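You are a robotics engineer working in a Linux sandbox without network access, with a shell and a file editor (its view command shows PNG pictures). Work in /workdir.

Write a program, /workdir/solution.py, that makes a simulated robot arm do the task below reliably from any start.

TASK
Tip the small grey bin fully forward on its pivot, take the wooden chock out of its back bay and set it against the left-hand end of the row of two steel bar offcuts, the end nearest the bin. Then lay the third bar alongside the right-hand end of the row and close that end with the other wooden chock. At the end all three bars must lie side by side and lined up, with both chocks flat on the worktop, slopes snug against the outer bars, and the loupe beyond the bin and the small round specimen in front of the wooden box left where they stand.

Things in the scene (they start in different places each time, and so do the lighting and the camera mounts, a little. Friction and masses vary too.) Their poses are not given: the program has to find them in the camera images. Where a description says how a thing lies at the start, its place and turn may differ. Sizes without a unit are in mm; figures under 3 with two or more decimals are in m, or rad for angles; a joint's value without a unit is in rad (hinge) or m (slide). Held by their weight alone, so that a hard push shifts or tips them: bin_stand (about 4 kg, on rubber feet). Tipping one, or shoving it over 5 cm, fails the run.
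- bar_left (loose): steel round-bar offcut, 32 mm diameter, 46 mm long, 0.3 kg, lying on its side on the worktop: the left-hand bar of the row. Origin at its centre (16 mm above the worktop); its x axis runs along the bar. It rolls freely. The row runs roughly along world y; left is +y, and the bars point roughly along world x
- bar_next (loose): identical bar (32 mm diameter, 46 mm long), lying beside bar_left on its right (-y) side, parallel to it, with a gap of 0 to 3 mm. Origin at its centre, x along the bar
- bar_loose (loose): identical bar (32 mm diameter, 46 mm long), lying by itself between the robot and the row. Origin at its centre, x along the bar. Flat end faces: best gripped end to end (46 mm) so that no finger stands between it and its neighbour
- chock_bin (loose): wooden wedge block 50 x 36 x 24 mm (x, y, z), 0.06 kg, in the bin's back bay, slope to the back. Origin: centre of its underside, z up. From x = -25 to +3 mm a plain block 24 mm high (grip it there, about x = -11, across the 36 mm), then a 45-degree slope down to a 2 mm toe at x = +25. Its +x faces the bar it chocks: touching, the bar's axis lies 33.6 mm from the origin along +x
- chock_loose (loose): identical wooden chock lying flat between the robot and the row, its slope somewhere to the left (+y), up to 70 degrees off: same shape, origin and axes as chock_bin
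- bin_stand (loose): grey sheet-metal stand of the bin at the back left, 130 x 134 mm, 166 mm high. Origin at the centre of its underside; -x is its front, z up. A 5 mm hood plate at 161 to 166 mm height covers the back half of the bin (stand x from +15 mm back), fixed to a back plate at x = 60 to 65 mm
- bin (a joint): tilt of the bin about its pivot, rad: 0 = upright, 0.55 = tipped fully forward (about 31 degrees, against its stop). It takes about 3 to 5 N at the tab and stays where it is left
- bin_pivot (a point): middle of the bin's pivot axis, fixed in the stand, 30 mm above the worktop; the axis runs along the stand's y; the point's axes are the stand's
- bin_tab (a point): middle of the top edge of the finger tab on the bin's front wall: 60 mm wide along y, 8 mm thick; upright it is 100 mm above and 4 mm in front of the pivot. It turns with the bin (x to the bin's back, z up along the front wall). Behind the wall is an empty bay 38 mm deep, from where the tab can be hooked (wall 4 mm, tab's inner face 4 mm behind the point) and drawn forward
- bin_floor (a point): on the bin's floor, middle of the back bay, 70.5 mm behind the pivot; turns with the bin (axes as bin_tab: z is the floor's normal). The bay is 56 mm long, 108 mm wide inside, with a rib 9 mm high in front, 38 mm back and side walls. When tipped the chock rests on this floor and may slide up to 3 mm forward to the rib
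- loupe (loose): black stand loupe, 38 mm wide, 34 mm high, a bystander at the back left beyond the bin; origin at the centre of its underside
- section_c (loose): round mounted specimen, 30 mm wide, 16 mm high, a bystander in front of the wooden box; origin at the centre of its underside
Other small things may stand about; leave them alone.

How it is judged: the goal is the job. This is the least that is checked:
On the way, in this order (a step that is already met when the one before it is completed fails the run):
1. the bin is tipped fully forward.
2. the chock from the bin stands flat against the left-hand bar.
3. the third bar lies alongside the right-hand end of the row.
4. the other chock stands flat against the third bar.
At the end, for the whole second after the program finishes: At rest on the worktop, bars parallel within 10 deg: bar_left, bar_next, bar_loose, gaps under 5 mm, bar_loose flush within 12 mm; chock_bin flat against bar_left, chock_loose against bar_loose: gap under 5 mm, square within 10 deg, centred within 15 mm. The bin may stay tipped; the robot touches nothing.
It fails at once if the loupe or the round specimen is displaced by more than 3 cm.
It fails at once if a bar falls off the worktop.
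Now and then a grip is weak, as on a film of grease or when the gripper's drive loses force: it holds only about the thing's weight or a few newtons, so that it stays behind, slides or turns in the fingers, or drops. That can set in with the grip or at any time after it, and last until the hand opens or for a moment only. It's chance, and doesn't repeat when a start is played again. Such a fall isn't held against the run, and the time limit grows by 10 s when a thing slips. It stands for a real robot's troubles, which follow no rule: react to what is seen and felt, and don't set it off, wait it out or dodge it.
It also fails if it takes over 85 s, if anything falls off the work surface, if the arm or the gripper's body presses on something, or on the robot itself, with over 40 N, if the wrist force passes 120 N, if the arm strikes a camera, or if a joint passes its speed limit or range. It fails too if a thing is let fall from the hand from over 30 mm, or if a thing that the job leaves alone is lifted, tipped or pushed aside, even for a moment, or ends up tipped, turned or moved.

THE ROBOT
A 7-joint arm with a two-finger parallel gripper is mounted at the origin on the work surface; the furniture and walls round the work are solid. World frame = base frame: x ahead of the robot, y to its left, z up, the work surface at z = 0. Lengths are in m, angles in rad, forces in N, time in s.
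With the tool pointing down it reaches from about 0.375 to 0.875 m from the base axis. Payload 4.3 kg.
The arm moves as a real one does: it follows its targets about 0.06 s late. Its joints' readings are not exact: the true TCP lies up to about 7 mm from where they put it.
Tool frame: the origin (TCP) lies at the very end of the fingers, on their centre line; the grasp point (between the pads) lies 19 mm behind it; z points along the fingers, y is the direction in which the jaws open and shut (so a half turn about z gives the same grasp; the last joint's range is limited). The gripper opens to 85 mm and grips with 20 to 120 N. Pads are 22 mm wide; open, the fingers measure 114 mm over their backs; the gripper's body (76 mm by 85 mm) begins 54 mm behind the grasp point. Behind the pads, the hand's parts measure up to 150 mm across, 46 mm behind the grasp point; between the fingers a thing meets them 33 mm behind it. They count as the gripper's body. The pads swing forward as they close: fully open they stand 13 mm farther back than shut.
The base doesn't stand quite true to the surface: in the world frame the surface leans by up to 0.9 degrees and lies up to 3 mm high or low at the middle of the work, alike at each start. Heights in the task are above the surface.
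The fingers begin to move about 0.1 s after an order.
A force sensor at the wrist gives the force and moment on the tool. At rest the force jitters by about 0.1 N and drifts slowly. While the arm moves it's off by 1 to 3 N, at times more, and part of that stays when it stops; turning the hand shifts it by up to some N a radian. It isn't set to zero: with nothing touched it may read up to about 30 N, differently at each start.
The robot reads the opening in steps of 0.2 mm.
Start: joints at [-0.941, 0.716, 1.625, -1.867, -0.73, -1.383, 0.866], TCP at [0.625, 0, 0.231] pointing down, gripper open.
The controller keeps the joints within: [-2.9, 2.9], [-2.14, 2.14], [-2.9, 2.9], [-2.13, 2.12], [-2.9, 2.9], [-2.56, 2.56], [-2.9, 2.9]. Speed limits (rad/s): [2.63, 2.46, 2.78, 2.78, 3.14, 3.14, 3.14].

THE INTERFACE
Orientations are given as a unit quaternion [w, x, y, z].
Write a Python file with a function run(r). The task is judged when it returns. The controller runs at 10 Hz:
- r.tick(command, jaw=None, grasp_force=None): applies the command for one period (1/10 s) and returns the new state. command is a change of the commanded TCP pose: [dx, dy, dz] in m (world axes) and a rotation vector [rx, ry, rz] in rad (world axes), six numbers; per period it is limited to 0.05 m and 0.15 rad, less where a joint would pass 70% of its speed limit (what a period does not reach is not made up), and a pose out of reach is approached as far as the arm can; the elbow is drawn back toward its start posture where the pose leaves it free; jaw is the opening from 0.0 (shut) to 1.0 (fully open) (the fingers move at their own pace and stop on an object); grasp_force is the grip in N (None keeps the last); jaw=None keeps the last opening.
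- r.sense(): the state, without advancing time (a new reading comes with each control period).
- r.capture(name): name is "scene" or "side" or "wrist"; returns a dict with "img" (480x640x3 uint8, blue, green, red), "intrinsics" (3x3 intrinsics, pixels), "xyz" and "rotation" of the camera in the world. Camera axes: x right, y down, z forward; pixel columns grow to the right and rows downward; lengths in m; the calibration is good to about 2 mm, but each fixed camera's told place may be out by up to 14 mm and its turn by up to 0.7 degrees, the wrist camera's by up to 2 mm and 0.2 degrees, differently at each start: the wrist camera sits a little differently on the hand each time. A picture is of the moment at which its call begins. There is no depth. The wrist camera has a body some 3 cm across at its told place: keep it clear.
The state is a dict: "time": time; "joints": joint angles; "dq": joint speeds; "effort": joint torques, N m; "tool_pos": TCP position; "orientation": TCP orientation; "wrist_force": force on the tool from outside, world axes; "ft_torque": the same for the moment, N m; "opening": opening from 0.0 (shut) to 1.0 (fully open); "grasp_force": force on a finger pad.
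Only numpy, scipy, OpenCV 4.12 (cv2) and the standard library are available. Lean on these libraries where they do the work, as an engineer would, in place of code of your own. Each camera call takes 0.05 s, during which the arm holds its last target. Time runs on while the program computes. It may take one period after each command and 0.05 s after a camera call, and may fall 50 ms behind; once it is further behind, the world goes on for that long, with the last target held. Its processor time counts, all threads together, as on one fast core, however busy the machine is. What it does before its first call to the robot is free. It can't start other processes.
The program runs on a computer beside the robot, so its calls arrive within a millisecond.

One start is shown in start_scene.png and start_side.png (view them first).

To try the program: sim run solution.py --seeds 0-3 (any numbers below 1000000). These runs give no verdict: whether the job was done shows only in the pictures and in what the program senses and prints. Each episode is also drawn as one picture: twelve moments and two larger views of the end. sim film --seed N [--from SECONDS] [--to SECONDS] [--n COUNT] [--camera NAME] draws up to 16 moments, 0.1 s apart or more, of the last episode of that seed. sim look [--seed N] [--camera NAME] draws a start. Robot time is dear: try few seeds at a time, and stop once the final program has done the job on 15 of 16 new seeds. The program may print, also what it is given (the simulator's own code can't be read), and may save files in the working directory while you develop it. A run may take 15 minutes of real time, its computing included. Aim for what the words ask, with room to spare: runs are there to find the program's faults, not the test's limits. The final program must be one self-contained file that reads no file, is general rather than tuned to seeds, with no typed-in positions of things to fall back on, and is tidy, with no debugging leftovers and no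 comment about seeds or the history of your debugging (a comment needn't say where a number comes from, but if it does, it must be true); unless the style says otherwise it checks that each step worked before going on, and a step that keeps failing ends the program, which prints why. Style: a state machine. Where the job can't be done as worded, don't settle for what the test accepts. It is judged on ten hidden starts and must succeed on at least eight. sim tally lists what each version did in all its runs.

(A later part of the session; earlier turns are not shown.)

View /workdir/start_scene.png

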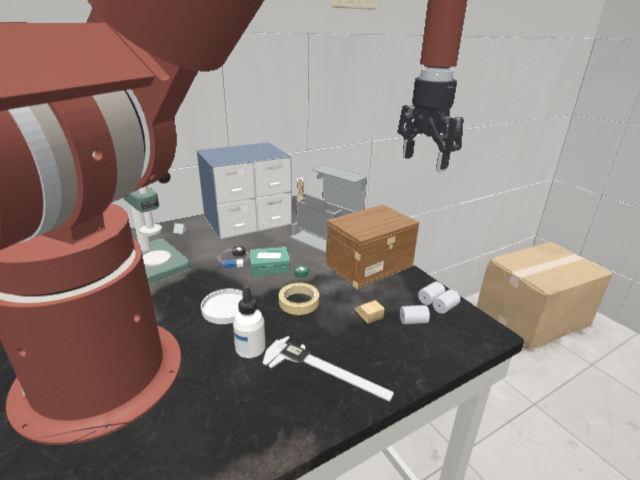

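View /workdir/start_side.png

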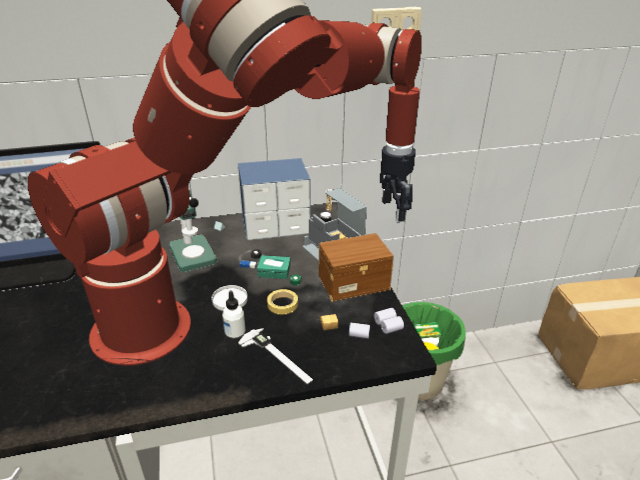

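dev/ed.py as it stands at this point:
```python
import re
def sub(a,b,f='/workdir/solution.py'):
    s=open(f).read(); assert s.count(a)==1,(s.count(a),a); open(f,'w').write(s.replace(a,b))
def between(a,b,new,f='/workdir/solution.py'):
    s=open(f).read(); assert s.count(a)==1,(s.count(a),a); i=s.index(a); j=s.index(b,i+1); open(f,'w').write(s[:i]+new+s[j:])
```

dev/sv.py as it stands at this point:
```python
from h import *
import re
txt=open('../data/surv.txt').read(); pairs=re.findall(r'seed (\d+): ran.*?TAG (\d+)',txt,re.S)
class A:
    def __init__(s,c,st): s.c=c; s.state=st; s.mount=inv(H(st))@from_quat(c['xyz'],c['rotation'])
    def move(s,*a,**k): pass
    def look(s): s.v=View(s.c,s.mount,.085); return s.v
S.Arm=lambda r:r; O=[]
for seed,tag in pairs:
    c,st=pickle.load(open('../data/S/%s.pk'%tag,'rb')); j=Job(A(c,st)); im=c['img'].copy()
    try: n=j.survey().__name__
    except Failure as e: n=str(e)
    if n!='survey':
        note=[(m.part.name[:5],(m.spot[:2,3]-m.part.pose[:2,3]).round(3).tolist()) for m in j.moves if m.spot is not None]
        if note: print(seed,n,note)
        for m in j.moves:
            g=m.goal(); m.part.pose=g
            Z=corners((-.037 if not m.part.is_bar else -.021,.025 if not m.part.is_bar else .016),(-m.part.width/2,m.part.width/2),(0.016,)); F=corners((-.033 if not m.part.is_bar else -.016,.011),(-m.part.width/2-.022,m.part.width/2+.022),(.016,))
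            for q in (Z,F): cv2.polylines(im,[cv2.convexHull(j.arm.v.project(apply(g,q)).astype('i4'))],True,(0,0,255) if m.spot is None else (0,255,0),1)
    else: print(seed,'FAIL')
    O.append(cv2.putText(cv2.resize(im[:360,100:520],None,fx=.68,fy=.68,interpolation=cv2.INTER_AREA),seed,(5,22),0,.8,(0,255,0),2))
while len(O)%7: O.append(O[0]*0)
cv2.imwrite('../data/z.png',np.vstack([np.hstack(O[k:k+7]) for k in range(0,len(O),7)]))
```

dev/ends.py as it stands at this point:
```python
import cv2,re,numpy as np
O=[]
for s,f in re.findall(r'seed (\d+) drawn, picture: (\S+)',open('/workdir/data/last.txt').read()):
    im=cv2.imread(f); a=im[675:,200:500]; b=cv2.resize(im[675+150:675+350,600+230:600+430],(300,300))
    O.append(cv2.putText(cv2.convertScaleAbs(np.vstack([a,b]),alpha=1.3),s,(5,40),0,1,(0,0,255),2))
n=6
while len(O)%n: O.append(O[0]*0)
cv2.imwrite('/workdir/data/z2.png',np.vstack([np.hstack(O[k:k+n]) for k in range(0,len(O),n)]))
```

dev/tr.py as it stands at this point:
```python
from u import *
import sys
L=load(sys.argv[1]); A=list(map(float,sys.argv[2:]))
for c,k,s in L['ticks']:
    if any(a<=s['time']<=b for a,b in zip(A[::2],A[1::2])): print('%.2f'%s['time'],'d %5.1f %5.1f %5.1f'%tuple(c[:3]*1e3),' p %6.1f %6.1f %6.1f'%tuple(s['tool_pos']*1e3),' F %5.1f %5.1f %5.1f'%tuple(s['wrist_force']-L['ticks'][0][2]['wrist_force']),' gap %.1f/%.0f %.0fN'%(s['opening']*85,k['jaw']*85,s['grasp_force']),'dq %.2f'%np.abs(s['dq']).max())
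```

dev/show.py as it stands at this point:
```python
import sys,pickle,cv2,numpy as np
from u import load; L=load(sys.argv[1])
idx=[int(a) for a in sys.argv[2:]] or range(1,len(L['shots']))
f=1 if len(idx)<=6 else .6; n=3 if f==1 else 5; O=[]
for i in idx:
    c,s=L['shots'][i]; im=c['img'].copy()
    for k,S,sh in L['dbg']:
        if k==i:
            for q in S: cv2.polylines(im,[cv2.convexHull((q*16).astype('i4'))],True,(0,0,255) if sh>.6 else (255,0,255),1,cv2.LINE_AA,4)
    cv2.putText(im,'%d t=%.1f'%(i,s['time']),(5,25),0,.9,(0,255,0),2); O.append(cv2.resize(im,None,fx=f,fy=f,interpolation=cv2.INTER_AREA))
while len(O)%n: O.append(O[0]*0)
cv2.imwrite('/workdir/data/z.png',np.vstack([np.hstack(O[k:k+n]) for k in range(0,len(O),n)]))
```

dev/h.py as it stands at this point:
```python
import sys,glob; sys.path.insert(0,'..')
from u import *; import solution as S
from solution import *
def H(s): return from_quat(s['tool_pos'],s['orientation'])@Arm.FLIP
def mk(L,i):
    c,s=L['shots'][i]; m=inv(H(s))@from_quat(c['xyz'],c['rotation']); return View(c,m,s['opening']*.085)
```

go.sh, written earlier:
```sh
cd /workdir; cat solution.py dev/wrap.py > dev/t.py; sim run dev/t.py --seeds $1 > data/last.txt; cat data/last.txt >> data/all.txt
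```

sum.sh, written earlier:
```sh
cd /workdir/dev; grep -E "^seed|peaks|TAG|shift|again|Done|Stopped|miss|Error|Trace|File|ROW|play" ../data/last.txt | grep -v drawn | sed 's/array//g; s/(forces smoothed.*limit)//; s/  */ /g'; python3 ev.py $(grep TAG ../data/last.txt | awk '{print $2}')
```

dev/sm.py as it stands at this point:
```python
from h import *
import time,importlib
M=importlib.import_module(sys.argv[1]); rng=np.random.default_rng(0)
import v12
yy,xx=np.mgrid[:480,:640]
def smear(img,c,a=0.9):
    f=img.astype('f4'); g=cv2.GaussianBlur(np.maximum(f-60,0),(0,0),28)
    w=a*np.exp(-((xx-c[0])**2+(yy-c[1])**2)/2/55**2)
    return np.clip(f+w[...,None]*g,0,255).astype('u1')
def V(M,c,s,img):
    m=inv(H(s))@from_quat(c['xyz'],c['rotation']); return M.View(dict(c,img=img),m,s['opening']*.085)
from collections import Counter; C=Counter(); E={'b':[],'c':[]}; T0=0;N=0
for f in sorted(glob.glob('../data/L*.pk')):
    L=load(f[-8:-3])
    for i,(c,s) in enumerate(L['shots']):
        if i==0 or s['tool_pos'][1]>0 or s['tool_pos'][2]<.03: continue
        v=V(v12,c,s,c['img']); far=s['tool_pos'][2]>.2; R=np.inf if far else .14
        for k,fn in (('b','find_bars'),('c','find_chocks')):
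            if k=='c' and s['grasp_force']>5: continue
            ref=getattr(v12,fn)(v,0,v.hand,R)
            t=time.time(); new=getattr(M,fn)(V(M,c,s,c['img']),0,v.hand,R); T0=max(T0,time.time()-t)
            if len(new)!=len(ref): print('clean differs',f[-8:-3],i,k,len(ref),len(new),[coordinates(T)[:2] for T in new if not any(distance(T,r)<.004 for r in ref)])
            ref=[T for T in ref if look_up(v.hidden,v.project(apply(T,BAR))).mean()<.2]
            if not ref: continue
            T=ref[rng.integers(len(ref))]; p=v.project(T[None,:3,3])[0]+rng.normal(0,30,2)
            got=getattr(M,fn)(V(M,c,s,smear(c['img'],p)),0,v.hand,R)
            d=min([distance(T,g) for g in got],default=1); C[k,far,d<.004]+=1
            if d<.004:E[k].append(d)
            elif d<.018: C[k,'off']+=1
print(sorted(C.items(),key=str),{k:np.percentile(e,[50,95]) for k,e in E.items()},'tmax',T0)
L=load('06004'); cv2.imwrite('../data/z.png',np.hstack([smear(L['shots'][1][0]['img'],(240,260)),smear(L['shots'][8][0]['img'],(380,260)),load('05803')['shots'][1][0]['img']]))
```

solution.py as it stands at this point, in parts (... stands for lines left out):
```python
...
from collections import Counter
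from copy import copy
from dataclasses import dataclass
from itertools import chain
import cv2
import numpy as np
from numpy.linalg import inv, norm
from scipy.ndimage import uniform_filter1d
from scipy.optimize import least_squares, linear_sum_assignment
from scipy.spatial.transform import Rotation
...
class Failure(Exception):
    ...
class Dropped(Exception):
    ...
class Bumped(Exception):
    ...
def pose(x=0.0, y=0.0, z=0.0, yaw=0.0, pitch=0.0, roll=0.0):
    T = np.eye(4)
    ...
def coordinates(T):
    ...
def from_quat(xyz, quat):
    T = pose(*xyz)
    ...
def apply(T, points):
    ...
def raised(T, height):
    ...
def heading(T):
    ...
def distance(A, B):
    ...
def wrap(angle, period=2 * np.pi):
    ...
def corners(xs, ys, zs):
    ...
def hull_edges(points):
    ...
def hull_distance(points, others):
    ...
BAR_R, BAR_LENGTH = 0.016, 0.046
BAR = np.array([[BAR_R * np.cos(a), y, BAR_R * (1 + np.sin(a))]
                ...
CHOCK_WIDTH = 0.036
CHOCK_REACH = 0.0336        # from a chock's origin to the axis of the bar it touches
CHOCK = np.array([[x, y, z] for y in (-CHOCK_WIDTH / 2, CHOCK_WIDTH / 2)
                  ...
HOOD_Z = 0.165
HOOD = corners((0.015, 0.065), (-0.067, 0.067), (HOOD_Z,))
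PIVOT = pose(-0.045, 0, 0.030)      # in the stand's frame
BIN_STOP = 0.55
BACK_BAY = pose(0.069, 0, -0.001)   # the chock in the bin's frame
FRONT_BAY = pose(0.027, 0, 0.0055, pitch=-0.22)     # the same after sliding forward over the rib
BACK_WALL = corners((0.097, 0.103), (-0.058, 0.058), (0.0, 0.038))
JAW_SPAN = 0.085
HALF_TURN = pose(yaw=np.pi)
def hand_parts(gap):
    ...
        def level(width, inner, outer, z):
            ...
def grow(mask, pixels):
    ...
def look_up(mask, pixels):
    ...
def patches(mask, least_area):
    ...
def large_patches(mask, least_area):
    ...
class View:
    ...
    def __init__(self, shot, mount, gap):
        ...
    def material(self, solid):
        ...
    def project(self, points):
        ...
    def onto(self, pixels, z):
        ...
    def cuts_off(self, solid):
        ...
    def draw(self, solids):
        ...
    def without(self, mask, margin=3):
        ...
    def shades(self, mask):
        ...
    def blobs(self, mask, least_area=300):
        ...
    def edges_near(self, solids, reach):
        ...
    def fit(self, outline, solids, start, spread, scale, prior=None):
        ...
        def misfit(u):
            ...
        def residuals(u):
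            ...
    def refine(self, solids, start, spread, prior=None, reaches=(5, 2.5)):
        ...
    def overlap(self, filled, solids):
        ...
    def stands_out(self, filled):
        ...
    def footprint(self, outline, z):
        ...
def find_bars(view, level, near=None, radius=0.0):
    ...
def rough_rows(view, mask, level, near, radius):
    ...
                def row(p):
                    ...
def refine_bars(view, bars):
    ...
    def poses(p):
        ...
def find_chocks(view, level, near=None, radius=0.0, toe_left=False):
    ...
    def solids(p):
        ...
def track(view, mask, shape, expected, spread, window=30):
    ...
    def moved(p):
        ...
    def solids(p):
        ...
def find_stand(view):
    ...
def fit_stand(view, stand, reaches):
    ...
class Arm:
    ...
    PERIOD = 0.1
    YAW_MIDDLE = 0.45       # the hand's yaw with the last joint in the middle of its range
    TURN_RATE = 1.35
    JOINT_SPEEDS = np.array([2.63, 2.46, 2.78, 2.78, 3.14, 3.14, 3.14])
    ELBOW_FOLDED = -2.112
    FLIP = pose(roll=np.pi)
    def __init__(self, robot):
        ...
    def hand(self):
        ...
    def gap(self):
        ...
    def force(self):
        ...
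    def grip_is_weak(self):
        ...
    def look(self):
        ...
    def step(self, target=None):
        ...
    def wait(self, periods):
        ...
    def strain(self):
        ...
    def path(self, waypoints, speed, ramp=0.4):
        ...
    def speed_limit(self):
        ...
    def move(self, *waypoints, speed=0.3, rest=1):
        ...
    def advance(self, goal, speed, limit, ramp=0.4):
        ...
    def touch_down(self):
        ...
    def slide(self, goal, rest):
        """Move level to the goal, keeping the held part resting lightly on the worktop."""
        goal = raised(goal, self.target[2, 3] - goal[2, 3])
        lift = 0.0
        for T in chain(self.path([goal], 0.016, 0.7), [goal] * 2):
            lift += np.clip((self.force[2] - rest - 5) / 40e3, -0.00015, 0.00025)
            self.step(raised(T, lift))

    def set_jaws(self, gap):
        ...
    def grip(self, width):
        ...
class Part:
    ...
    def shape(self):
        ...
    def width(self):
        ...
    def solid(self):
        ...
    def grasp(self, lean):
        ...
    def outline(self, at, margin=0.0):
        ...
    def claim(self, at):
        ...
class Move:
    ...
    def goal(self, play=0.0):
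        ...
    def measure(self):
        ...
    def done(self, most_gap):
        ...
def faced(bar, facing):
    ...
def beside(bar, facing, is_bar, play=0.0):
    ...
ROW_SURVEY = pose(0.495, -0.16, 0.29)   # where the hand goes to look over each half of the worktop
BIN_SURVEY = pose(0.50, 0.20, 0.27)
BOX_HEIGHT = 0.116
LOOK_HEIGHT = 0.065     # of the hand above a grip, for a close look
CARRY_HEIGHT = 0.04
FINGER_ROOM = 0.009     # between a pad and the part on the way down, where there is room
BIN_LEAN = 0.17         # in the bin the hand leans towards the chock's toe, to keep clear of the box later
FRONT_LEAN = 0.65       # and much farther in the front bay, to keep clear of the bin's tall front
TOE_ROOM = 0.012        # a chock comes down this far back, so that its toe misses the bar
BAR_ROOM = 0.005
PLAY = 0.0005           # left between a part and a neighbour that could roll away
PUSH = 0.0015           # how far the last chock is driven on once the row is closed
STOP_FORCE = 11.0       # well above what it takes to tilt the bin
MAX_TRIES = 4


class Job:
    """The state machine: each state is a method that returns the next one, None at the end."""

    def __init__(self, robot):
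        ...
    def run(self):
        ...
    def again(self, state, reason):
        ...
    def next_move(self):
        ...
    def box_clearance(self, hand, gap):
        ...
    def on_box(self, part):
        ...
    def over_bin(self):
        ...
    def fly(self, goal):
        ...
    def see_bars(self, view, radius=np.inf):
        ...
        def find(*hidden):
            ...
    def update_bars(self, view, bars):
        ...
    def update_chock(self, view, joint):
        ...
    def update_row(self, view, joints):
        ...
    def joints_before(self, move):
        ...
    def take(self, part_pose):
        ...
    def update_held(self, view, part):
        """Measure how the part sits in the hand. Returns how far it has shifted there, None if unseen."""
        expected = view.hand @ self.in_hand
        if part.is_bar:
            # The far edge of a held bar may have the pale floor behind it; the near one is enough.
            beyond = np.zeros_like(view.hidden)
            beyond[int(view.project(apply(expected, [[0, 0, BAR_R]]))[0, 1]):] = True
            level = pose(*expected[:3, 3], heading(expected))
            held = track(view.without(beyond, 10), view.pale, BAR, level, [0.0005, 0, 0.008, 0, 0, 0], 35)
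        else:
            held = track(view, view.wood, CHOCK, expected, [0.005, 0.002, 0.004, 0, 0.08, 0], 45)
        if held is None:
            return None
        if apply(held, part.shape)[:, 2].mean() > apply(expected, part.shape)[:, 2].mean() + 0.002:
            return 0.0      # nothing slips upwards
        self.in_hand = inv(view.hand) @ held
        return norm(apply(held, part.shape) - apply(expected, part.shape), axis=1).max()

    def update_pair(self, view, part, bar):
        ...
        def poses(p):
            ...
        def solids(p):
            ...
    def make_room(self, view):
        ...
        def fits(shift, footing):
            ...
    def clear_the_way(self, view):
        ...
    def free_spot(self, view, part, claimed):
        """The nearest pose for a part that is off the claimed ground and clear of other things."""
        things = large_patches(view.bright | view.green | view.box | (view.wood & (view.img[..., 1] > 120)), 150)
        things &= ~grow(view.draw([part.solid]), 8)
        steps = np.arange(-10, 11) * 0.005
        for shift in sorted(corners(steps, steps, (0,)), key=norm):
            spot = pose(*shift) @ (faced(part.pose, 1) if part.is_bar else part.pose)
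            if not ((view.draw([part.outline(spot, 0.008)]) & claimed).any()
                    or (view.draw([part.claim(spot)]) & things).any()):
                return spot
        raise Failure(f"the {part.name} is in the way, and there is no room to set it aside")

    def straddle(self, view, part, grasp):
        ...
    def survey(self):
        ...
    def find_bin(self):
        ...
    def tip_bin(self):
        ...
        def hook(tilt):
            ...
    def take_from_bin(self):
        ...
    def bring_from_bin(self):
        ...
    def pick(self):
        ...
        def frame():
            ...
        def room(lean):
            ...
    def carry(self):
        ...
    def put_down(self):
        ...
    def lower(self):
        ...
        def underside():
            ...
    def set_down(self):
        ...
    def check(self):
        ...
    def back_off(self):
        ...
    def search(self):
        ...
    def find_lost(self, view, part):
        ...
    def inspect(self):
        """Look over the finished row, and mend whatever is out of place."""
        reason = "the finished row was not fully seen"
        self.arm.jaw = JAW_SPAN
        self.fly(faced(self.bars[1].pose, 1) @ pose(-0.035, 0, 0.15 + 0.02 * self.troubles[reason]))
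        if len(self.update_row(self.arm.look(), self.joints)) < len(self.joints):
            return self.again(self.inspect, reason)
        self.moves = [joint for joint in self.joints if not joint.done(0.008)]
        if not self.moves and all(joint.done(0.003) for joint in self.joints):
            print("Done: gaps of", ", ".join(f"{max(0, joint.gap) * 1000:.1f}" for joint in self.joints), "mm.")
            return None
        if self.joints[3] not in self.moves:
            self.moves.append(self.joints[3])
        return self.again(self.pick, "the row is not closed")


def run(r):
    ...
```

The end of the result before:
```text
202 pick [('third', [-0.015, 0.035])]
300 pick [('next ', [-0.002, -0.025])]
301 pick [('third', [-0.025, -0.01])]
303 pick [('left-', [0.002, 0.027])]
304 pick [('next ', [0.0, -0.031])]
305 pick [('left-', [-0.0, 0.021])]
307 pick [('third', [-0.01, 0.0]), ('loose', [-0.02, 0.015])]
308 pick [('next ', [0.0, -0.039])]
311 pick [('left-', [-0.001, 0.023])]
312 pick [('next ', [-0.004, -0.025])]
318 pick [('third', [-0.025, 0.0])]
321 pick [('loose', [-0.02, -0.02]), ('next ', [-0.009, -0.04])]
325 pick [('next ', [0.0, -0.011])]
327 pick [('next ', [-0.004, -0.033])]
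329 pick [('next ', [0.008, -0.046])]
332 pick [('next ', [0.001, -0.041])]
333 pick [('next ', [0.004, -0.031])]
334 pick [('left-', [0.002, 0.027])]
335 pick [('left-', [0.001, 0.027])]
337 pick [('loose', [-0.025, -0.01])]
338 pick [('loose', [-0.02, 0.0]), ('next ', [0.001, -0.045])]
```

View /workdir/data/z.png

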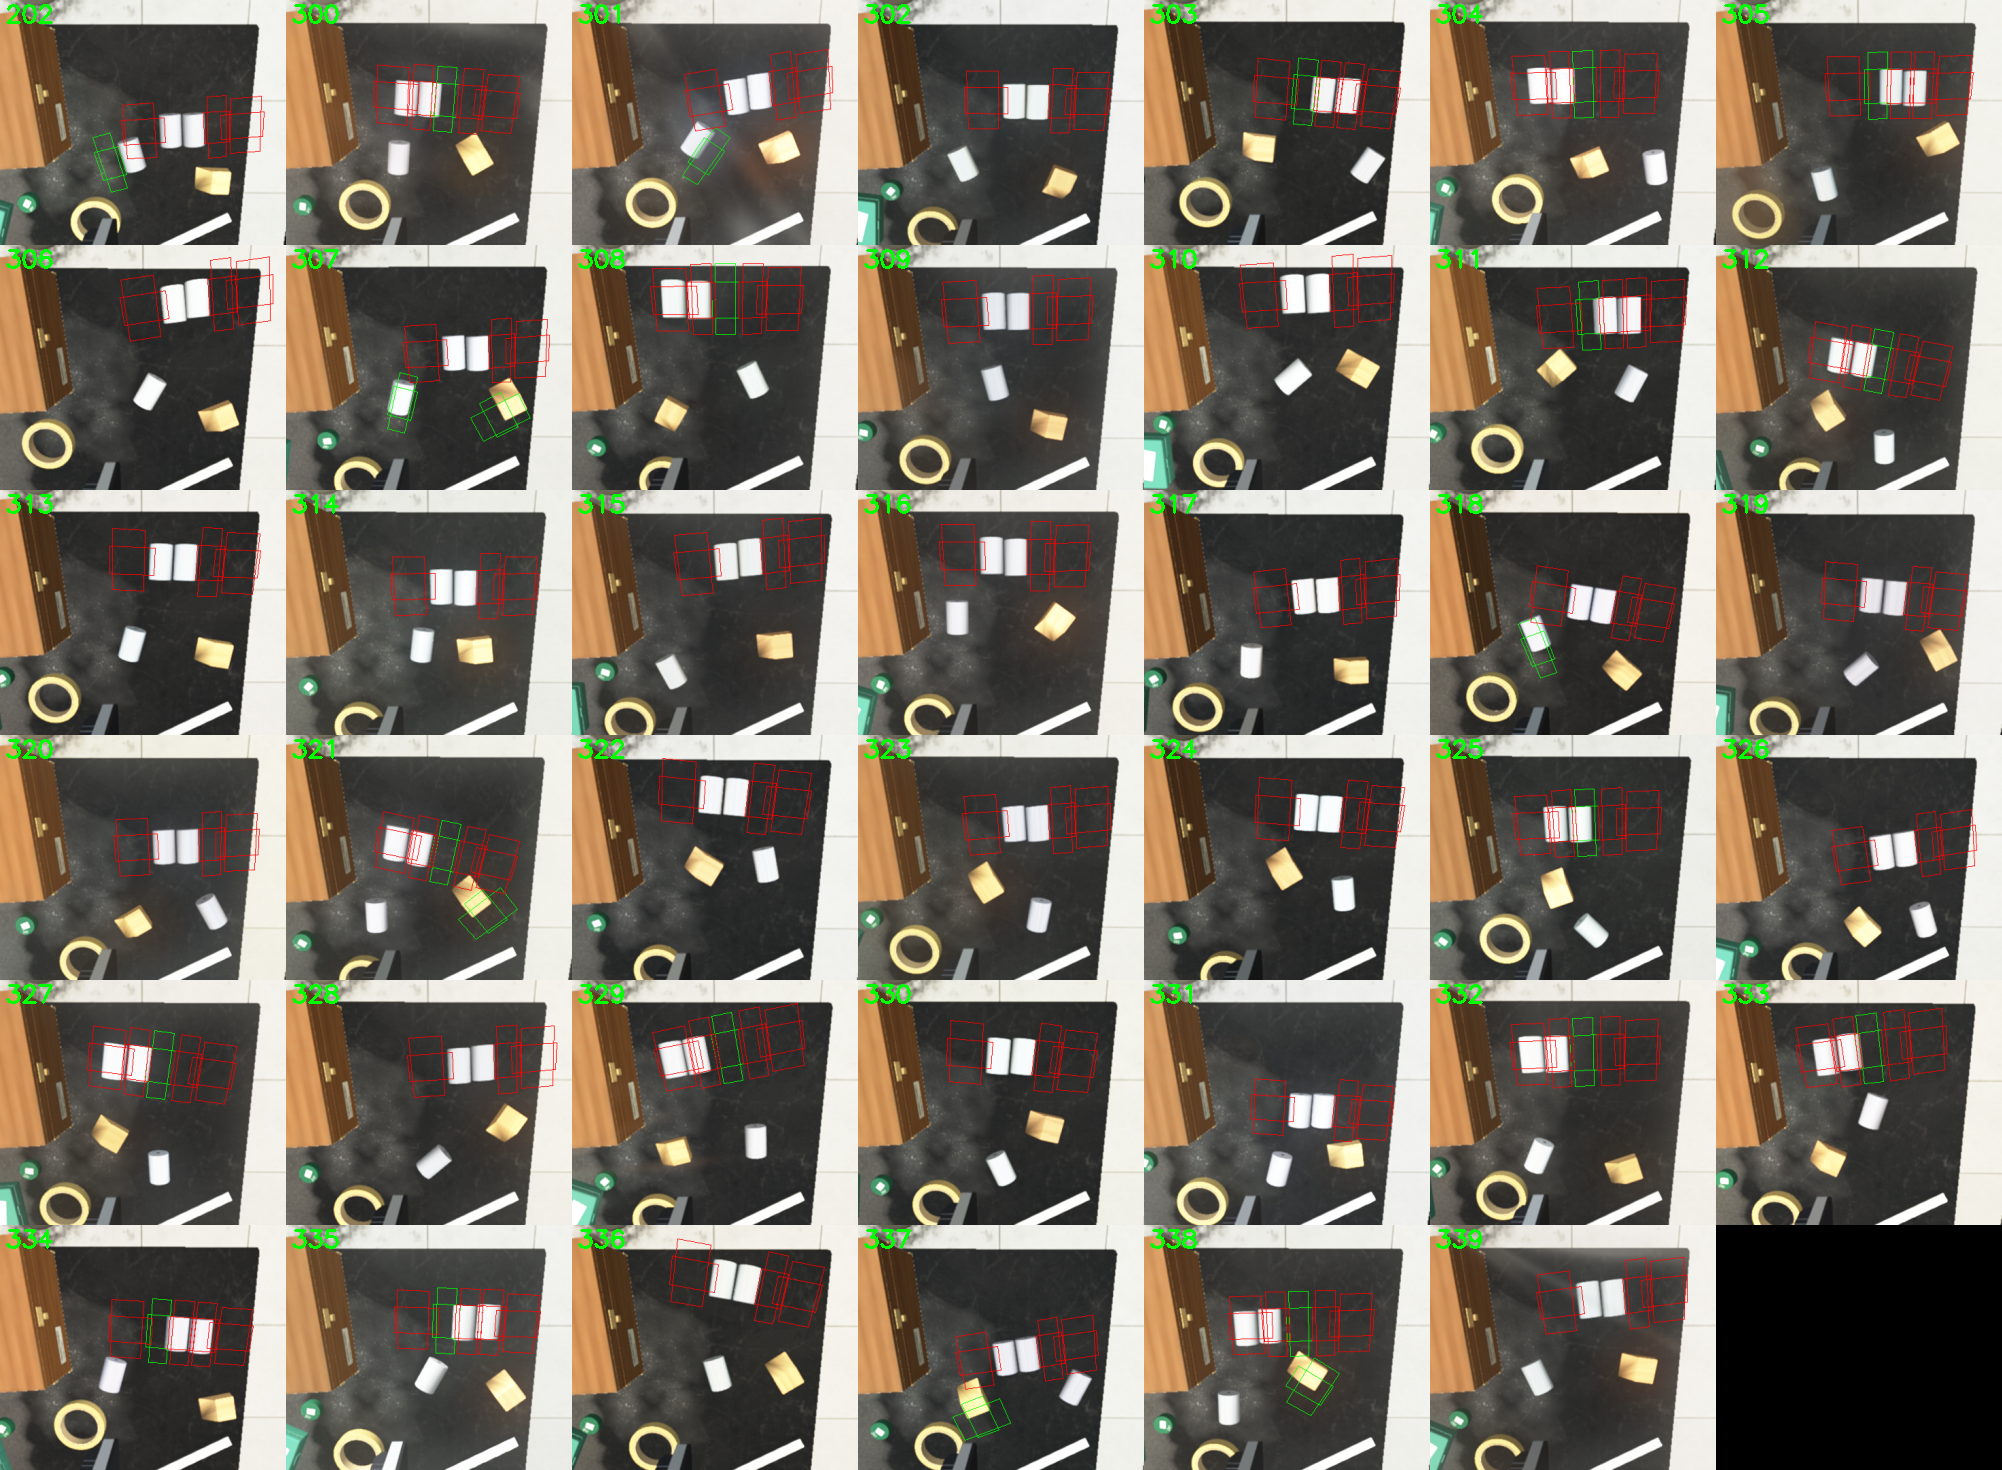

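```bash
cd /workdir/dev && python3 - <<'E'
from ed import *
between('''        things = large_patches(view.bright | view.green''','''        raise Failure(f"the {part.name} is in the way''','''        things = view.bright | view.green | view.box | (view.wood & (view.img[..., 1] > 120))
        things = grow(large_patches(things & ~grow(view.draw([part.solid]), 8), 150), 7)
        steps = np.arange(-10, 11) * 0.005
        for shift in sorted(corners(steps, steps, (0,)), key=norm):
            spot = pose(*shift) @ (faced(part.pose, 1) if part.is_bar else part.pose)
            if not ((view.draw([part.outline(spot, 0.008)]) & claimed).any()
                    or (view.draw([part.claim(spot)]) & things).any()
                    or self.box_clearance(spot @ part.grasp(-0.3), part.width + 2 * FINGER_ROOM) < 0.012):
                return spot
''')
sub('''        if not self.moves and all(joint.done(0.003) for joint in self.joints):''','''        most_gap = 0.003 if self.arm.state["time"] < LAST_TOUCH_UP else 0.0045
        if not self.moves and all(joint.done(most_gap) for joint in self.joints):''')
sub('''MAX_TRIES =''','''LAST_TOUCH_UP = 73.0    # s; any later, pushing the row a little tighter would overrun the time allowed
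MAX_TRIES =''')
E
time python3 sv.py | grep -E "third|loose|FAIL|room"
```

```text
202 pick [('third', [-0.015, 0.035])]
301 pick [('third', [-0.025, -0.01])]
307 pick [('third', [-0.01, 0.0]), ('loose', [-0.02, 0.025])]
318 pick [('third', [-0.025, 0.0])]
321 pick [('loose', [-0.02, -0.02]), ('next ', [-0.009, -0.04])]
337 pick [('loose', [-0.02, -0.03])]
338 pick [('loose', [-0.02, 0.0]), ('next ', [0.001, -0.045])]

real	0m9.341s
user	0m9.481s
sys	0m0.394s
```

```bash
cd /workdir && bash dev/go.sh 202,307,321,337,338; bash dev/sum.sh; cd dev; python3 ends.py; sim tally | tail -3
```

View /workdir/data/z2.png

```text
seed 202: ran (57.97 s, 0.67 s of it while the program computed)
 peaks : {'wrist_N': 28.17, 'joint_speed': 0.67}
 TAG 03656
 Done: gaps of 0.6, 0.5, 0.0, 1.7 mm.
seed 307: ran (63.2 s, 0.6 s of it while the program computed)
 peaks : {'wrist_N': 34.88, 'joint_speed': 0.55}
 TAG 02681
 Done: gaps of 0.8, 0.2, 0.0, 2.6 mm.
seed 321: ran (94.18 s, 0.63 s of it while the program computed)
 peaks : {'wrist_N': 45.84, 'joint_speed': 0.59}
 TAG 01988
 the third bar is slipping; trying again
 the third bar is slipping; trying again
 Done: gaps of 0.4, 0.7, 0.1, 2.0 mm.
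seed 337: ran (57.84 s, 0.34 s of it while the program computed)
 peaks : {'wrist_N': 32.25, 'joint_speed': 0.55}
 TAG 04785
 Done: gaps of 0.3, 0.6, 0.0, 2.1 mm.
seed 338: ran (75.66 s, 0.31 s of it while the program computed)
 peaks : {'wrist_N': 55.84, 'joint_speed': 0.61}
 TAG 02611
 Done: gaps of 0.3, 0.5, 0.0, 3.2 mm.
03656 F: 
   grip: 6.5:30N/45.3 9.4:0N/53.9 21.5:32N/35.1 30.2:0N/43.9 37.4:31N/45.3 43.5:0N/53.9 48.2:29N/35.3 54.5:0N/43.9 
02681 F: 47.0:32 
   grip: 6.3:30N/45.3 7.9:0N/53.9 12.8:27N/35.3 15.5:0N/43.9 27.6:32N/35.1 36.0:0N/43.9 42.3:30N/45.3 47.9:0N/53.9 52.9:28N/35.3 59.8:0N/43.9 
01988 F: 6.1:32 6.2:31 6.7:34 6.8:30 10.2:38 10.3:44 16.6:34 16.7:48 16.8:38 16.9:33 61.0:30 61.1:30 69.5:36 69.6:37 69.7:37 84.6:32 84.7:32 84.8:32 
   grip: 6.0:1N/40.8 6.1:27N/35.3 6.3:13N/35.5 6.4:2N/35.9 6.7:28N/35.3 7.0:5N/35.7 10.2:34N/35.5 10.4:0N/43.9 16.6:31N/45.3 19.4:0N/53.9 24.1:30N/45.3 27.6:0N/53.9 39.9:33N/35.1 48.8:0N/43.9 56.1:30N/45.3 61.2:0N/58.4 64.7:30N/45.3 69.8:0N/58.4 73.3:30N/45.3 79.7:0N/53.9 84.6:28N/35.3 90.7:0N/43.9 
04785 F: 6.6:32 6.7:31 47.6:32 47.7:32 47.8:32 
   grip: 6.6:28N/35.3 10.1:0N/43.9 21.8:32N/35.1 30.5:0N/43.9 36.8:31N/45.3 42.2:0N/53.9 47.6:28N/35.3 54.5:0N/43.9 
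02611 F: 8.3:41 8.4:41 14.7:34 14.8:56 14.9:53 15.0:42 17.4:31 17.5:41 
   grip: 6.1:27N/35.3 8.5:0N/43.9 14.7:31N/45.3 17.6:0N/53.9 22.3:30N/45.3 26.0:0N/53.9 37.5:32N/35.1 46.2:0N/43.9 53.6:31N/45.3 60.6:0N/53.9 65.8:27N/35.3 72.3:0N/43.9 
version 16, dev/t.py: 41 runs, on seeds 202,300-339; peak wrist force 1 N, highest fall 0 mm, largest shift of a thing to be left alone 0 mm
version 17, dev/t.py: 5 runs, on seeds 202,307,321,337-338; peak wrist force 56 N, highest fall 1 mm, largest shift of a thing to be left alone 0 mm
The program as it stands hasn't run.
```

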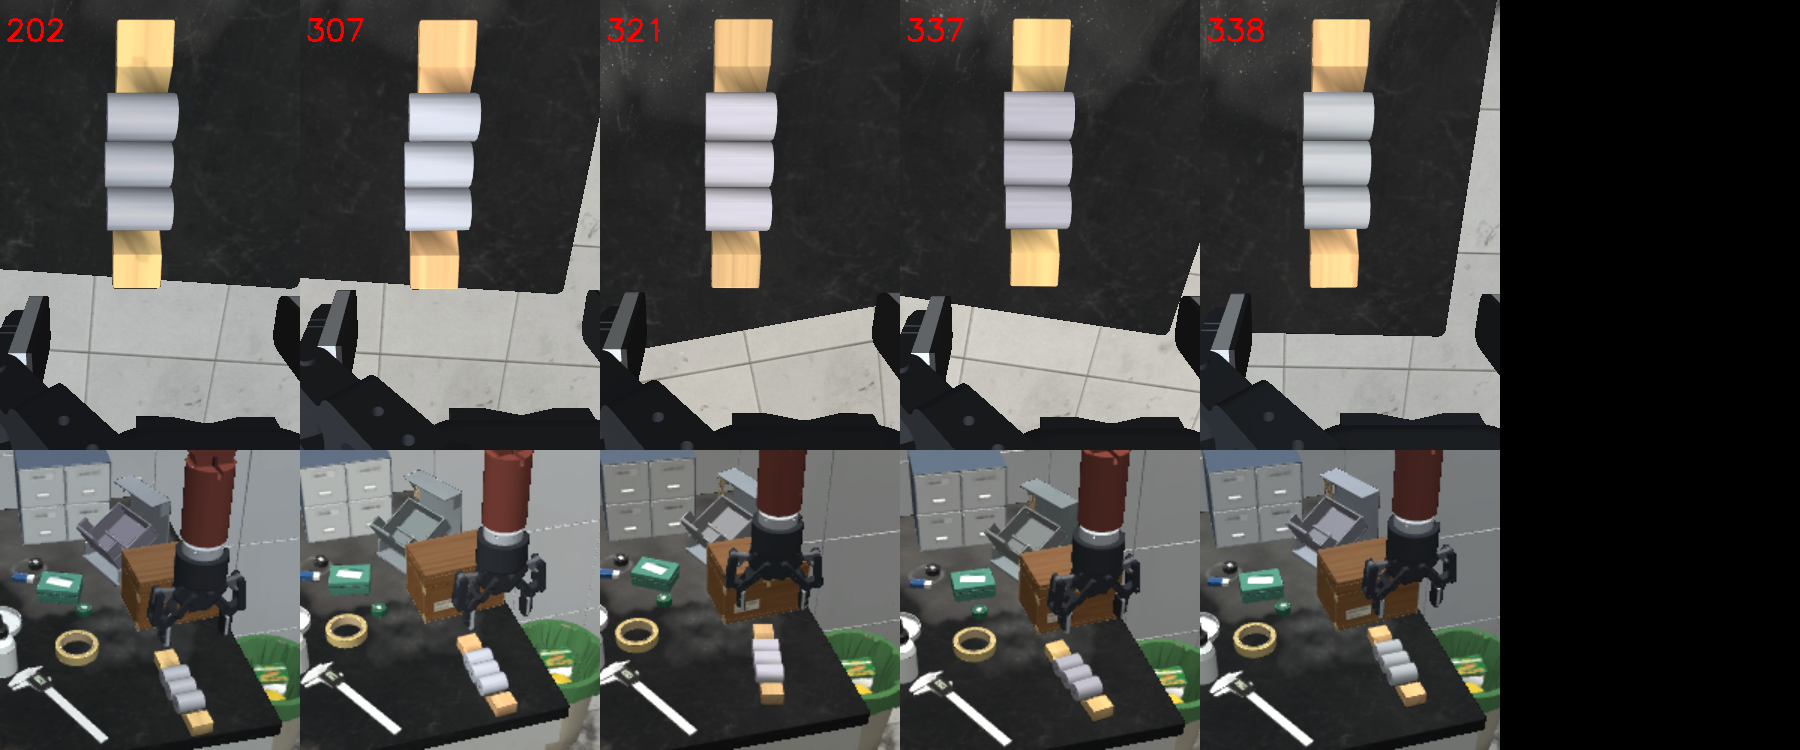

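```bash
cd /workdir/dev && grep -E "^seed|ROW" ../data/last.txt | sed 's/array//g' | grep -v drawn| cut -c1-200; sed -n '/^seed 321: ran/,/Done/p' ../data/last.txt | sed -n '/ 5[0-9].[0-9] s  pick/,/set_down/p'; python3 tr.py 02611 70.3 73; python3 show.py 01988 16 17 18 19 20 21
```

View /workdir/data/z.png

```text
seed 202: ran (57.97 s, 0.67 s of it while the program computed)
    ROW [('third', ([0.4, 1.7, 0.2]))]
    ROW [('next ', ([ 0.9,  1.2, 14.2])), ("bin's", ([  0.2,   0.6, -12.4]))]
    ROW [('next ', ([0.9, 1.3, 8.9])), ("bin's", ([  0.4,   0.9, -17.1])), ('third', ([ 1.5, -1. , -1.4]))]
    ROW [('next ', ([ 0.8,  1.5, -2.7])), ('third', ([ 0.2, -1.7, -7.7])), ('loose', ([2.2, 0. , 7.3]))]
    ROW [('next ', ([0.6, 1.3, 4.4])), ("bin's", ([ 0.5,  0.9, -0.3])), ('third', ([-0.1, -1.7, -1.4])), ('loose', ([1.7, 0.4, 5.5]))]
seed 307: ran (63.2 s, 0.6 s of it while the program computed)
    ROW [('third', ([-1. , -2. , 10.2]))]
    ROW [('loose', ([ 0.4, -0.8,  2.1]))]
    ROW [('next ', ([1. , 2.7, 8.4])), ("bin's", ([ 1.2,  0.7, -5.2]))]
    ROW [('next ', ([ 0.5,  2.5, -3.9])), ('third', ([ 1.1, -0.2, 13.3]))]
    ROW [('next ', ([ 1.1,  2.3, 26.1])), ('third', ([ 0.2, -0.5,  6.1])), ('loose', ([2.6, 1.2, 3. ]))]
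    ROW [('next ', ([  0.8,   2.9, -17.4])), ("bin's", ([0.2, 1. , 2.8])), ('third', ([-0.6, -1.2, 20.7])), ('loose', ([2.6, 1. , 2. ]))]
seed 321: ran (94.18 s, 0.63 s of it while the program computed)
    ROW [('loose', ([-1.5,  2.6,  3.7]))]
    ROW [('next ', ([ 0.3,  2.9, -2.4]))]
    ROW [('left-', ([ 1.4,  0.5, -6.7]))]
    ROW [('next ', ([ 1.4,  0.1, 12.5])), ("bin's", ([ 1.1,  0.2, 10. ]))]
    ROW [('next ', ([1. , 0.3, 5.9])), ("bin's", ([  1.1,   0.5, -10.2])), ('third', ([ 0.9, -0.2, -6.9]))]
    ROW [('next ', ([ 1.1,  0.4, -2.6])), ('third', ([-0. , -0.5, -4.6])), ('loose', ([ 1.8, -0.2,  2. ]))]
    ROW [('next ', ([0.4, 0.1, 8.9])), ("bin's", ([0.7, 0.2, 8.2])), ('third', ([ 0.1, -0.6, -3. ])), ('loose', ([ 2. , -0.1,  0.6]))]
seed 337: ran (57.84 s, 0.34 s of it while the program computed)
    ROW [('loose', ([-0.4,  1.2, -0.7]))]
    ROW [('next ', ([ 1. , -1. , 19.8])), ("bin's", ([ 0.8, -0.1, -7.9]))]
    ROW [('next ', ([ 0.6, -0.6, 11. ])), ('third', ([ 2.1, -1. ,  0.7]))]
    ROW [('next ', ([ 1.1,  0.2, -5.7])), ('third', ([ 0.2, -1.2,  1. ])), ('loose', ([ 1.9,  0.5, -7.8]))]
    ROW [('next ', ([ 0.3, -0.2,  9.6])), ("bin's", ([ 0.6,  0.6, -4.6])), ('third', ([ -0. ,  -1.2, -11.3])), ('loose', ([ 2.1,  0.4, -1.2]))]
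seed 338: ran (75.66 s, 0.31 s of it while the program computed)
    ROW [('loose', ([0.2, 1.6, 0. ]))]
    ROW [('next ', ([-0.3,  1.4, -0.1]))]
    ROW [('left-', ([ 1.4,  0.4, -6.3]))]
    ROW [('next ', ([0.5, 0.2, 4.9])), ("bin's", ([0.3, 0.6, 2.5]))]
    ROW [('next ', ([0.3, 0. , 5.3])), ("bin's", ([ 0.1,  0.5, -1.4])), ('third', ([ 1. , -0.5,  1. ]))]
    ROW [('next ', ([ 1.2,  0.4, -3.3])), ('third', ([ 0.3, -1.1,  6.1])), ('loose', ([ 2.8,  0.4, -4.2]))]
    ROW [('next ', ([0.3, 0.2, 6.6])), ("bin's", ([ 0.5,  0.7, -3.2])), ('third', ([-0.3, -1.1, -2.3])), ('loose', ([3.2, 0.4, 3.3]))]
     50.0 s  pick
           15 refine 1.0 [0.0002 0.0003 0.0001 0.0019]
           15 refine 1.0 [0.0002 0.0003 0.0001 0.0019]
     56.3 s  carry
           16 refine 0.9 [0.0004 0.0042]
           16 refine 0.93 [-0.0009 -0.0082]
             the third bar is slipping; trying again
     56.9 s  put_down
     61.3 s  pick
           17 refine 1.0 [0.0004 0.0002 0.     0.0057]
           17 refine 1.0 [0.0004 0.0002 0.     0.0057]
     64.9 s  carry
           18 refine 0.83 [0.0001 0.0023]
           18 refine 0.9 [-0.001 -0.008]
             the third bar is slipping; trying again
     65.5 s  put_down
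     69.9 s  pick
           19 refine 1.0 [0.0004 0.0002 0.     0.0079]
           19 refine 1.0 [0.0004 0.0002 0.     0.0079]
     73.5 s  carry
           20 refine 0.83 [0.0001 0.0022]
           20 refine 0.79 [-0.0001  0.0002]
     75.9 s  lower
           21 refine 0.83 [0.0001 0.003 ]
           21 refine 0.79 [-0.0001  0.0007]
           21 refine 1.0 [ 0.0023 -0.0005  0.0002 -0.0013 -0.0002  0.0002  0.0037]
     76.9 s  set_down
70.36 d   0.0   0.0   0.7  p  544.0 -229.3    9.8  F   0.1  -1.0   8.8  gap 35.3/0 29N dq 0.03
70.51 d   0.0   0.2   0.1  p  543.9 -229.2    9.8  F   0.5  -3.0   7.0  gap 35.3/0 29N dq 0.02
70.61 d   0.0   0.5   0.1  p  543.8 -229.0    9.8  F   0.4  -3.3   8.1  gap 35.3/0 29N dq 0.02
70.71 d   0.0   0.7   0.1  p  543.7 -228.4    9.7  F   0.2  -3.9  10.7  gap 35.3/0 30N dq 0.03
70.81 d   0.0   0.9   0.2  p  543.6 -227.6    9.6  F   0.0  -4.5  14.3  gap 35.3/0 30N dq 0.03
70.91 d   0.0   1.1   0.3  p  543.4 -226.6    9.3  F   0.6  -4.8  13.0  gap 35.3/0 30N dq 0.03
71.01 d   0.0   1.4   0.2  p  543.0 -225.6    9.1  F   1.5  -4.7  11.1  gap 35.3/0 30N dq 0.03
71.11 d   0.0   1.6   0.2  p  542.4 -224.9    9.0  F   1.5  -4.5  11.9  gap 35.3/0 30N dq 0.03
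71.21 d   0.0   1.6   0.2  p  541.6 -224.4    9.2  F   0.9  -3.1   7.1  gap 35.3/0 29N dq 0.03
71.31 d   0.0   1.6   0.1  p  540.8 -223.5    9.2  F  -0.2  -2.8   4.8  gap 35.3/0 29N dq 0.03
71.41 d   0.0   1.4   0.0  p  540.4 -222.0    9.2  F  -0.1  -3.3   4.9  gap 35.3/0 29N dq 0.03
71.51 d   0.0   1.1   0.0  p  540.2 -220.6    9.3  F   0.1  -2.9   4.0  gap 35.3/0 29N dq 0.02
71.61 d   0.0   0.9   0.0  p  540.3 -219.2    9.4  F  -0.4  -3.2  -0.0  gap 35.3/0 28N dq 0.03
71.71 d   0.0   0.7  -0.1  p  540.8 -217.5   10.0  F  -0.8  -2.5  -1.9  gap 35.3/0 28N dq 0.04
71.81 d   0.0   0.4  -0.1  p  542.5 -215.6   10.8  F  -0.6  -1.9  -1.1  gap 35.3/0 28N dq 0.03
71.91 d   0.0   0.2  -0.1  p  543.7 -214.4   11.3  F  -0.9  -1.5  -1.7  gap 35.3/0 28N dq 0.02
72.01 d  -0.0  -0.0  -0.1  p  544.1 -213.9   11.5  F  -0.7  -2.0  -1.6  gap 35.3/0 28N dq 0.01
72.11 d   0.0   0.0  -0.1  p  544.3 -214.0   11.5  F  -0.7  -1.4  -1.5  gap 35.3/0 28N dq 0.01
72.21 d   0.0   0.0   0.0  p  544.1 -214.5   11.4  F  -0.9  -1.3  -1.2  gap 35.3/44 28N dq 0.01
72.31 d   0.0   0.0   0.0  p  543.8 -214.9   11.4  F  -0.8  -1.2  -0.8  gap 43.9/44 0N dq 0.00
72.41 d   0.0  -0.0   2.5  p  543.9 -215.1   11.7  F  -0.8  -1.4  -0.9  gap 43.9/44 0N dq 0.02
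72.51 d   0.0   0.0   5.0  p  545.0 -215.4   14.5  F  -0.4  -1.3  -1.2  gap 43.9/44 0N dq 0.08
72.61 d   0.0   0.0   7.5  p  544.2 -214.3   20.7  F  -1.0  -1.8  -1.1  gap 43.9/44 0N dq 0.18
72.71 d   0.0   0.0   5.9  p  544.7 -213.1   29.3  F  -0.4  -0.9  -1.3  gap 43.9/44 0N dq 0.15
72.81 d   0.0   0.0   3.4  p  545.6 -214.0   36.1  F  -0.7  -1.0   0.0  gap 43.9/44 0N dq 0.08
72.91 d   0.0   0.0   0.6  p  544.6 -215.4   38.3  F  -0.6  -1.8  -0.1  gap 43.9/44 0N dq 0.02
```

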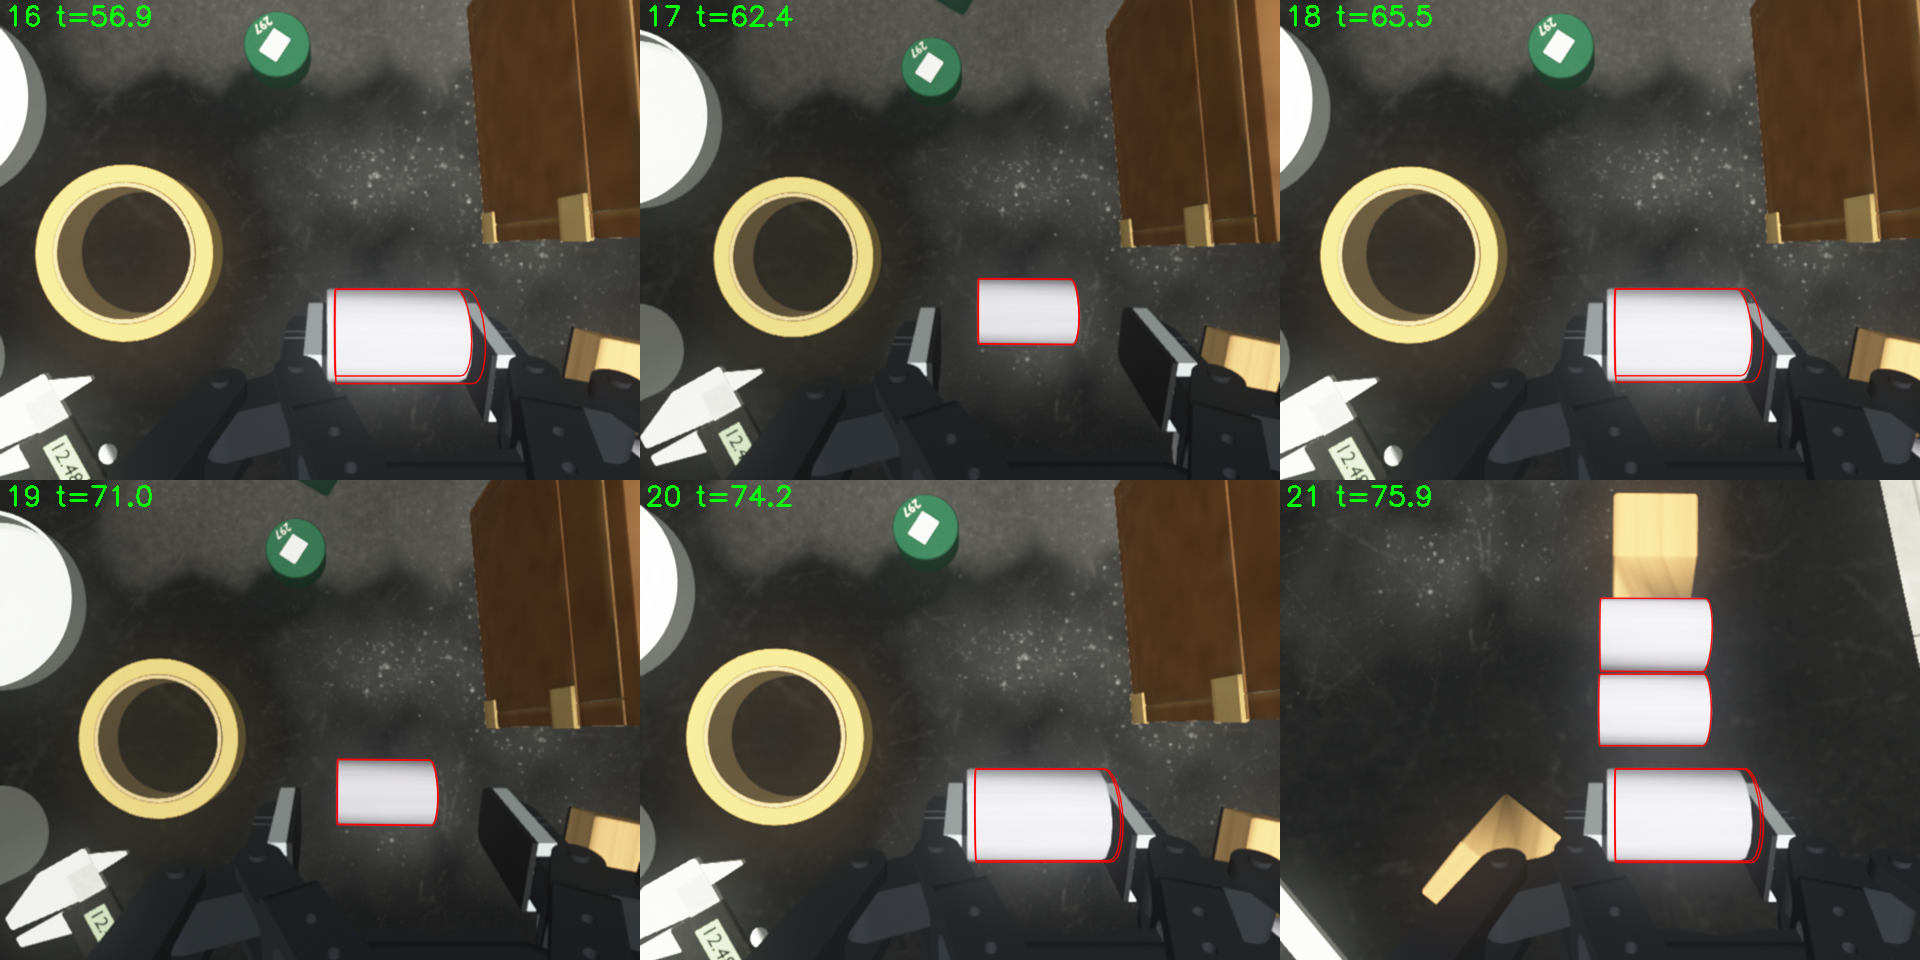

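```bash
cd /workdir/dev && python3 - <<'E'
from ed import *
sub("[0.0005, 0, 0.008, 0, 0, 0], 35)","[0.0005, 0.003, 0.008, 0, 0, 0], 35)")
sub("""            lift += np.clip((self.force[2] - rest - 5) / 40e3, -0.00015, 0.00025)""","""            lift = 0.8 * lift + np.clip((self.force[2] - rest - 5) / 40e3, -0.00015, 0.00025)""")
sub("PUSH = 0.0015           #","PUSH = 0.001            #")
E
python3 - <<'E'
from h import *
import v12
for f in sorted(glob.glob('../data/L*.pk')):
    L=load(f[-8:-3]); o=[]
    for i,(c,s) in enumerate(L['shots']):
        if s['grasp_force']>10 and s['opening']>.5 and s['tool_pos'][2]>.03:
            v=mk(L,i); e=pose(*apply(v.hand,[0,0,.007]),heading(v.hand))@pose(z=-.016); r=[]
            for M in (v12,S):
                j=M.Job.__new__(M.Job); j.in_hand=inv(v.hand)@e; d=j.update_held(v,M.Part('b',True))
                r.append(None if d is None else (coordinates(inv(e)@v.hand@j.in_hand)[1:3]*1e3).round(1).tolist())
            o.append(r)
    print(f[-8:-3],*o)
E
```

```text
01896 [[0.0, 0.5], [2.5, 0.1]] [[-0.0, -0.3], [2.1, -0.5]]
01988 [[0.0, 0.0], [0.0, 0.0]] [[-0.0, 0.0], [-0.0, 0.0]] [[-0.0, 0.0], [-0.0, 0.0]] [[-0.0, 0.0], [2.5, 0.6]]
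02514 [[-0.0, 0.8], [1.3, 0.7]] [[-0.0, 1.7], [2.0, 1.0]]
02611 [[-0.0, -3.2], [0.6, -1.5]] [[-0.0, 0.5], [-0.3, -0.4]]
02639 [[-0.0, 1.2], [-0.4, 0.7]] [[0.0, -0.2], [-1.3, -0.7]]
02681 [[-0.0, -2.5], [0.2, -2.4]] [[-0.0, -0.0], [-1.9, 1.6]]
02722 [[-0.0, -0.5], [2.6, -0.9]] [[-0.0, -1.1], [0.5, -0.6]]
02995 [[-0.0, 1.1], [1.9, 1.0]] [[-0.0, -0.5], [1.8, -0.9]] [[-0.0, -0.7], [0.3, -0.3]]
03275 [[0.0, 1.8], [-0.6, 0.2]] [[-0.0, 1.7], [-0.8, -0.7]]
03327 [[0.0, 1.8], [1.3, 1.4]] [[0.0, 0.0], [0.0, 0.0]]
03656 [[0.0, -0.5], [2.5, -0.5]] [[-0.0, 0.0], [-0.0, 0.0]]
03887 [[-0.0, -1.1], [1.0, -0.1]] [[-0.0, -0.9], [0.5, 0.1]]
04050 [[0.0, 0.4], [-0.2, 0.1]] [[-0.0, 0.2], [-1.5, -0.2]]
04215 [[-0.0, -0.3], [0.3, -0.1]] [[-0.0, 0.0], [-0.3, 1.6]]
04378 [[-0.0, -1.0], [0.3, -0.1]] [[-0.0, 1.1], [-0.0, 1.1]]
04544 [[0.0, 0.6], [1.1, 0.1]] [[0.0, 1.9], [0.9, 1.7]]
04785 [[-0.0, -1.2], [1.3, -1.3]] [[-0.0, -2.1], [0.9, -1.9]]
04793 [[0.0, -0.7], [0.2, -0.4]] [[0.0, -2.9], [-0.4, -3.4]]
04932 [[0.0, -0.9], [0.8, -1.1]] [[-0.0, -2.0], [0.5, -1.6]]
05060 [[-0.0, 1.1], [1.1, 0.9]] [[0.0, 0.0], [0.0, 0.0]]
05262 [[-0.0, 1.9], [-0.0, 0.0]] [[-0.0, 0.7], [-0.0, 0.6]]
05467 [[0.0, -0.1], [0.6, 0.0]] [[0.0, -0.9], [0.3, -0.4]]
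05803
06004 [[-0.0, -1.0], [0.4, -0.3]] [[0.0, -0.8], [0.1, -0.6]] [[-0.0, 1.6], [-0.0, 1.5]]
06011 [[0.0, -0.9], [1.8, -0.4]] [[-0.0, 0.5], [1.7, 0.5]]
```

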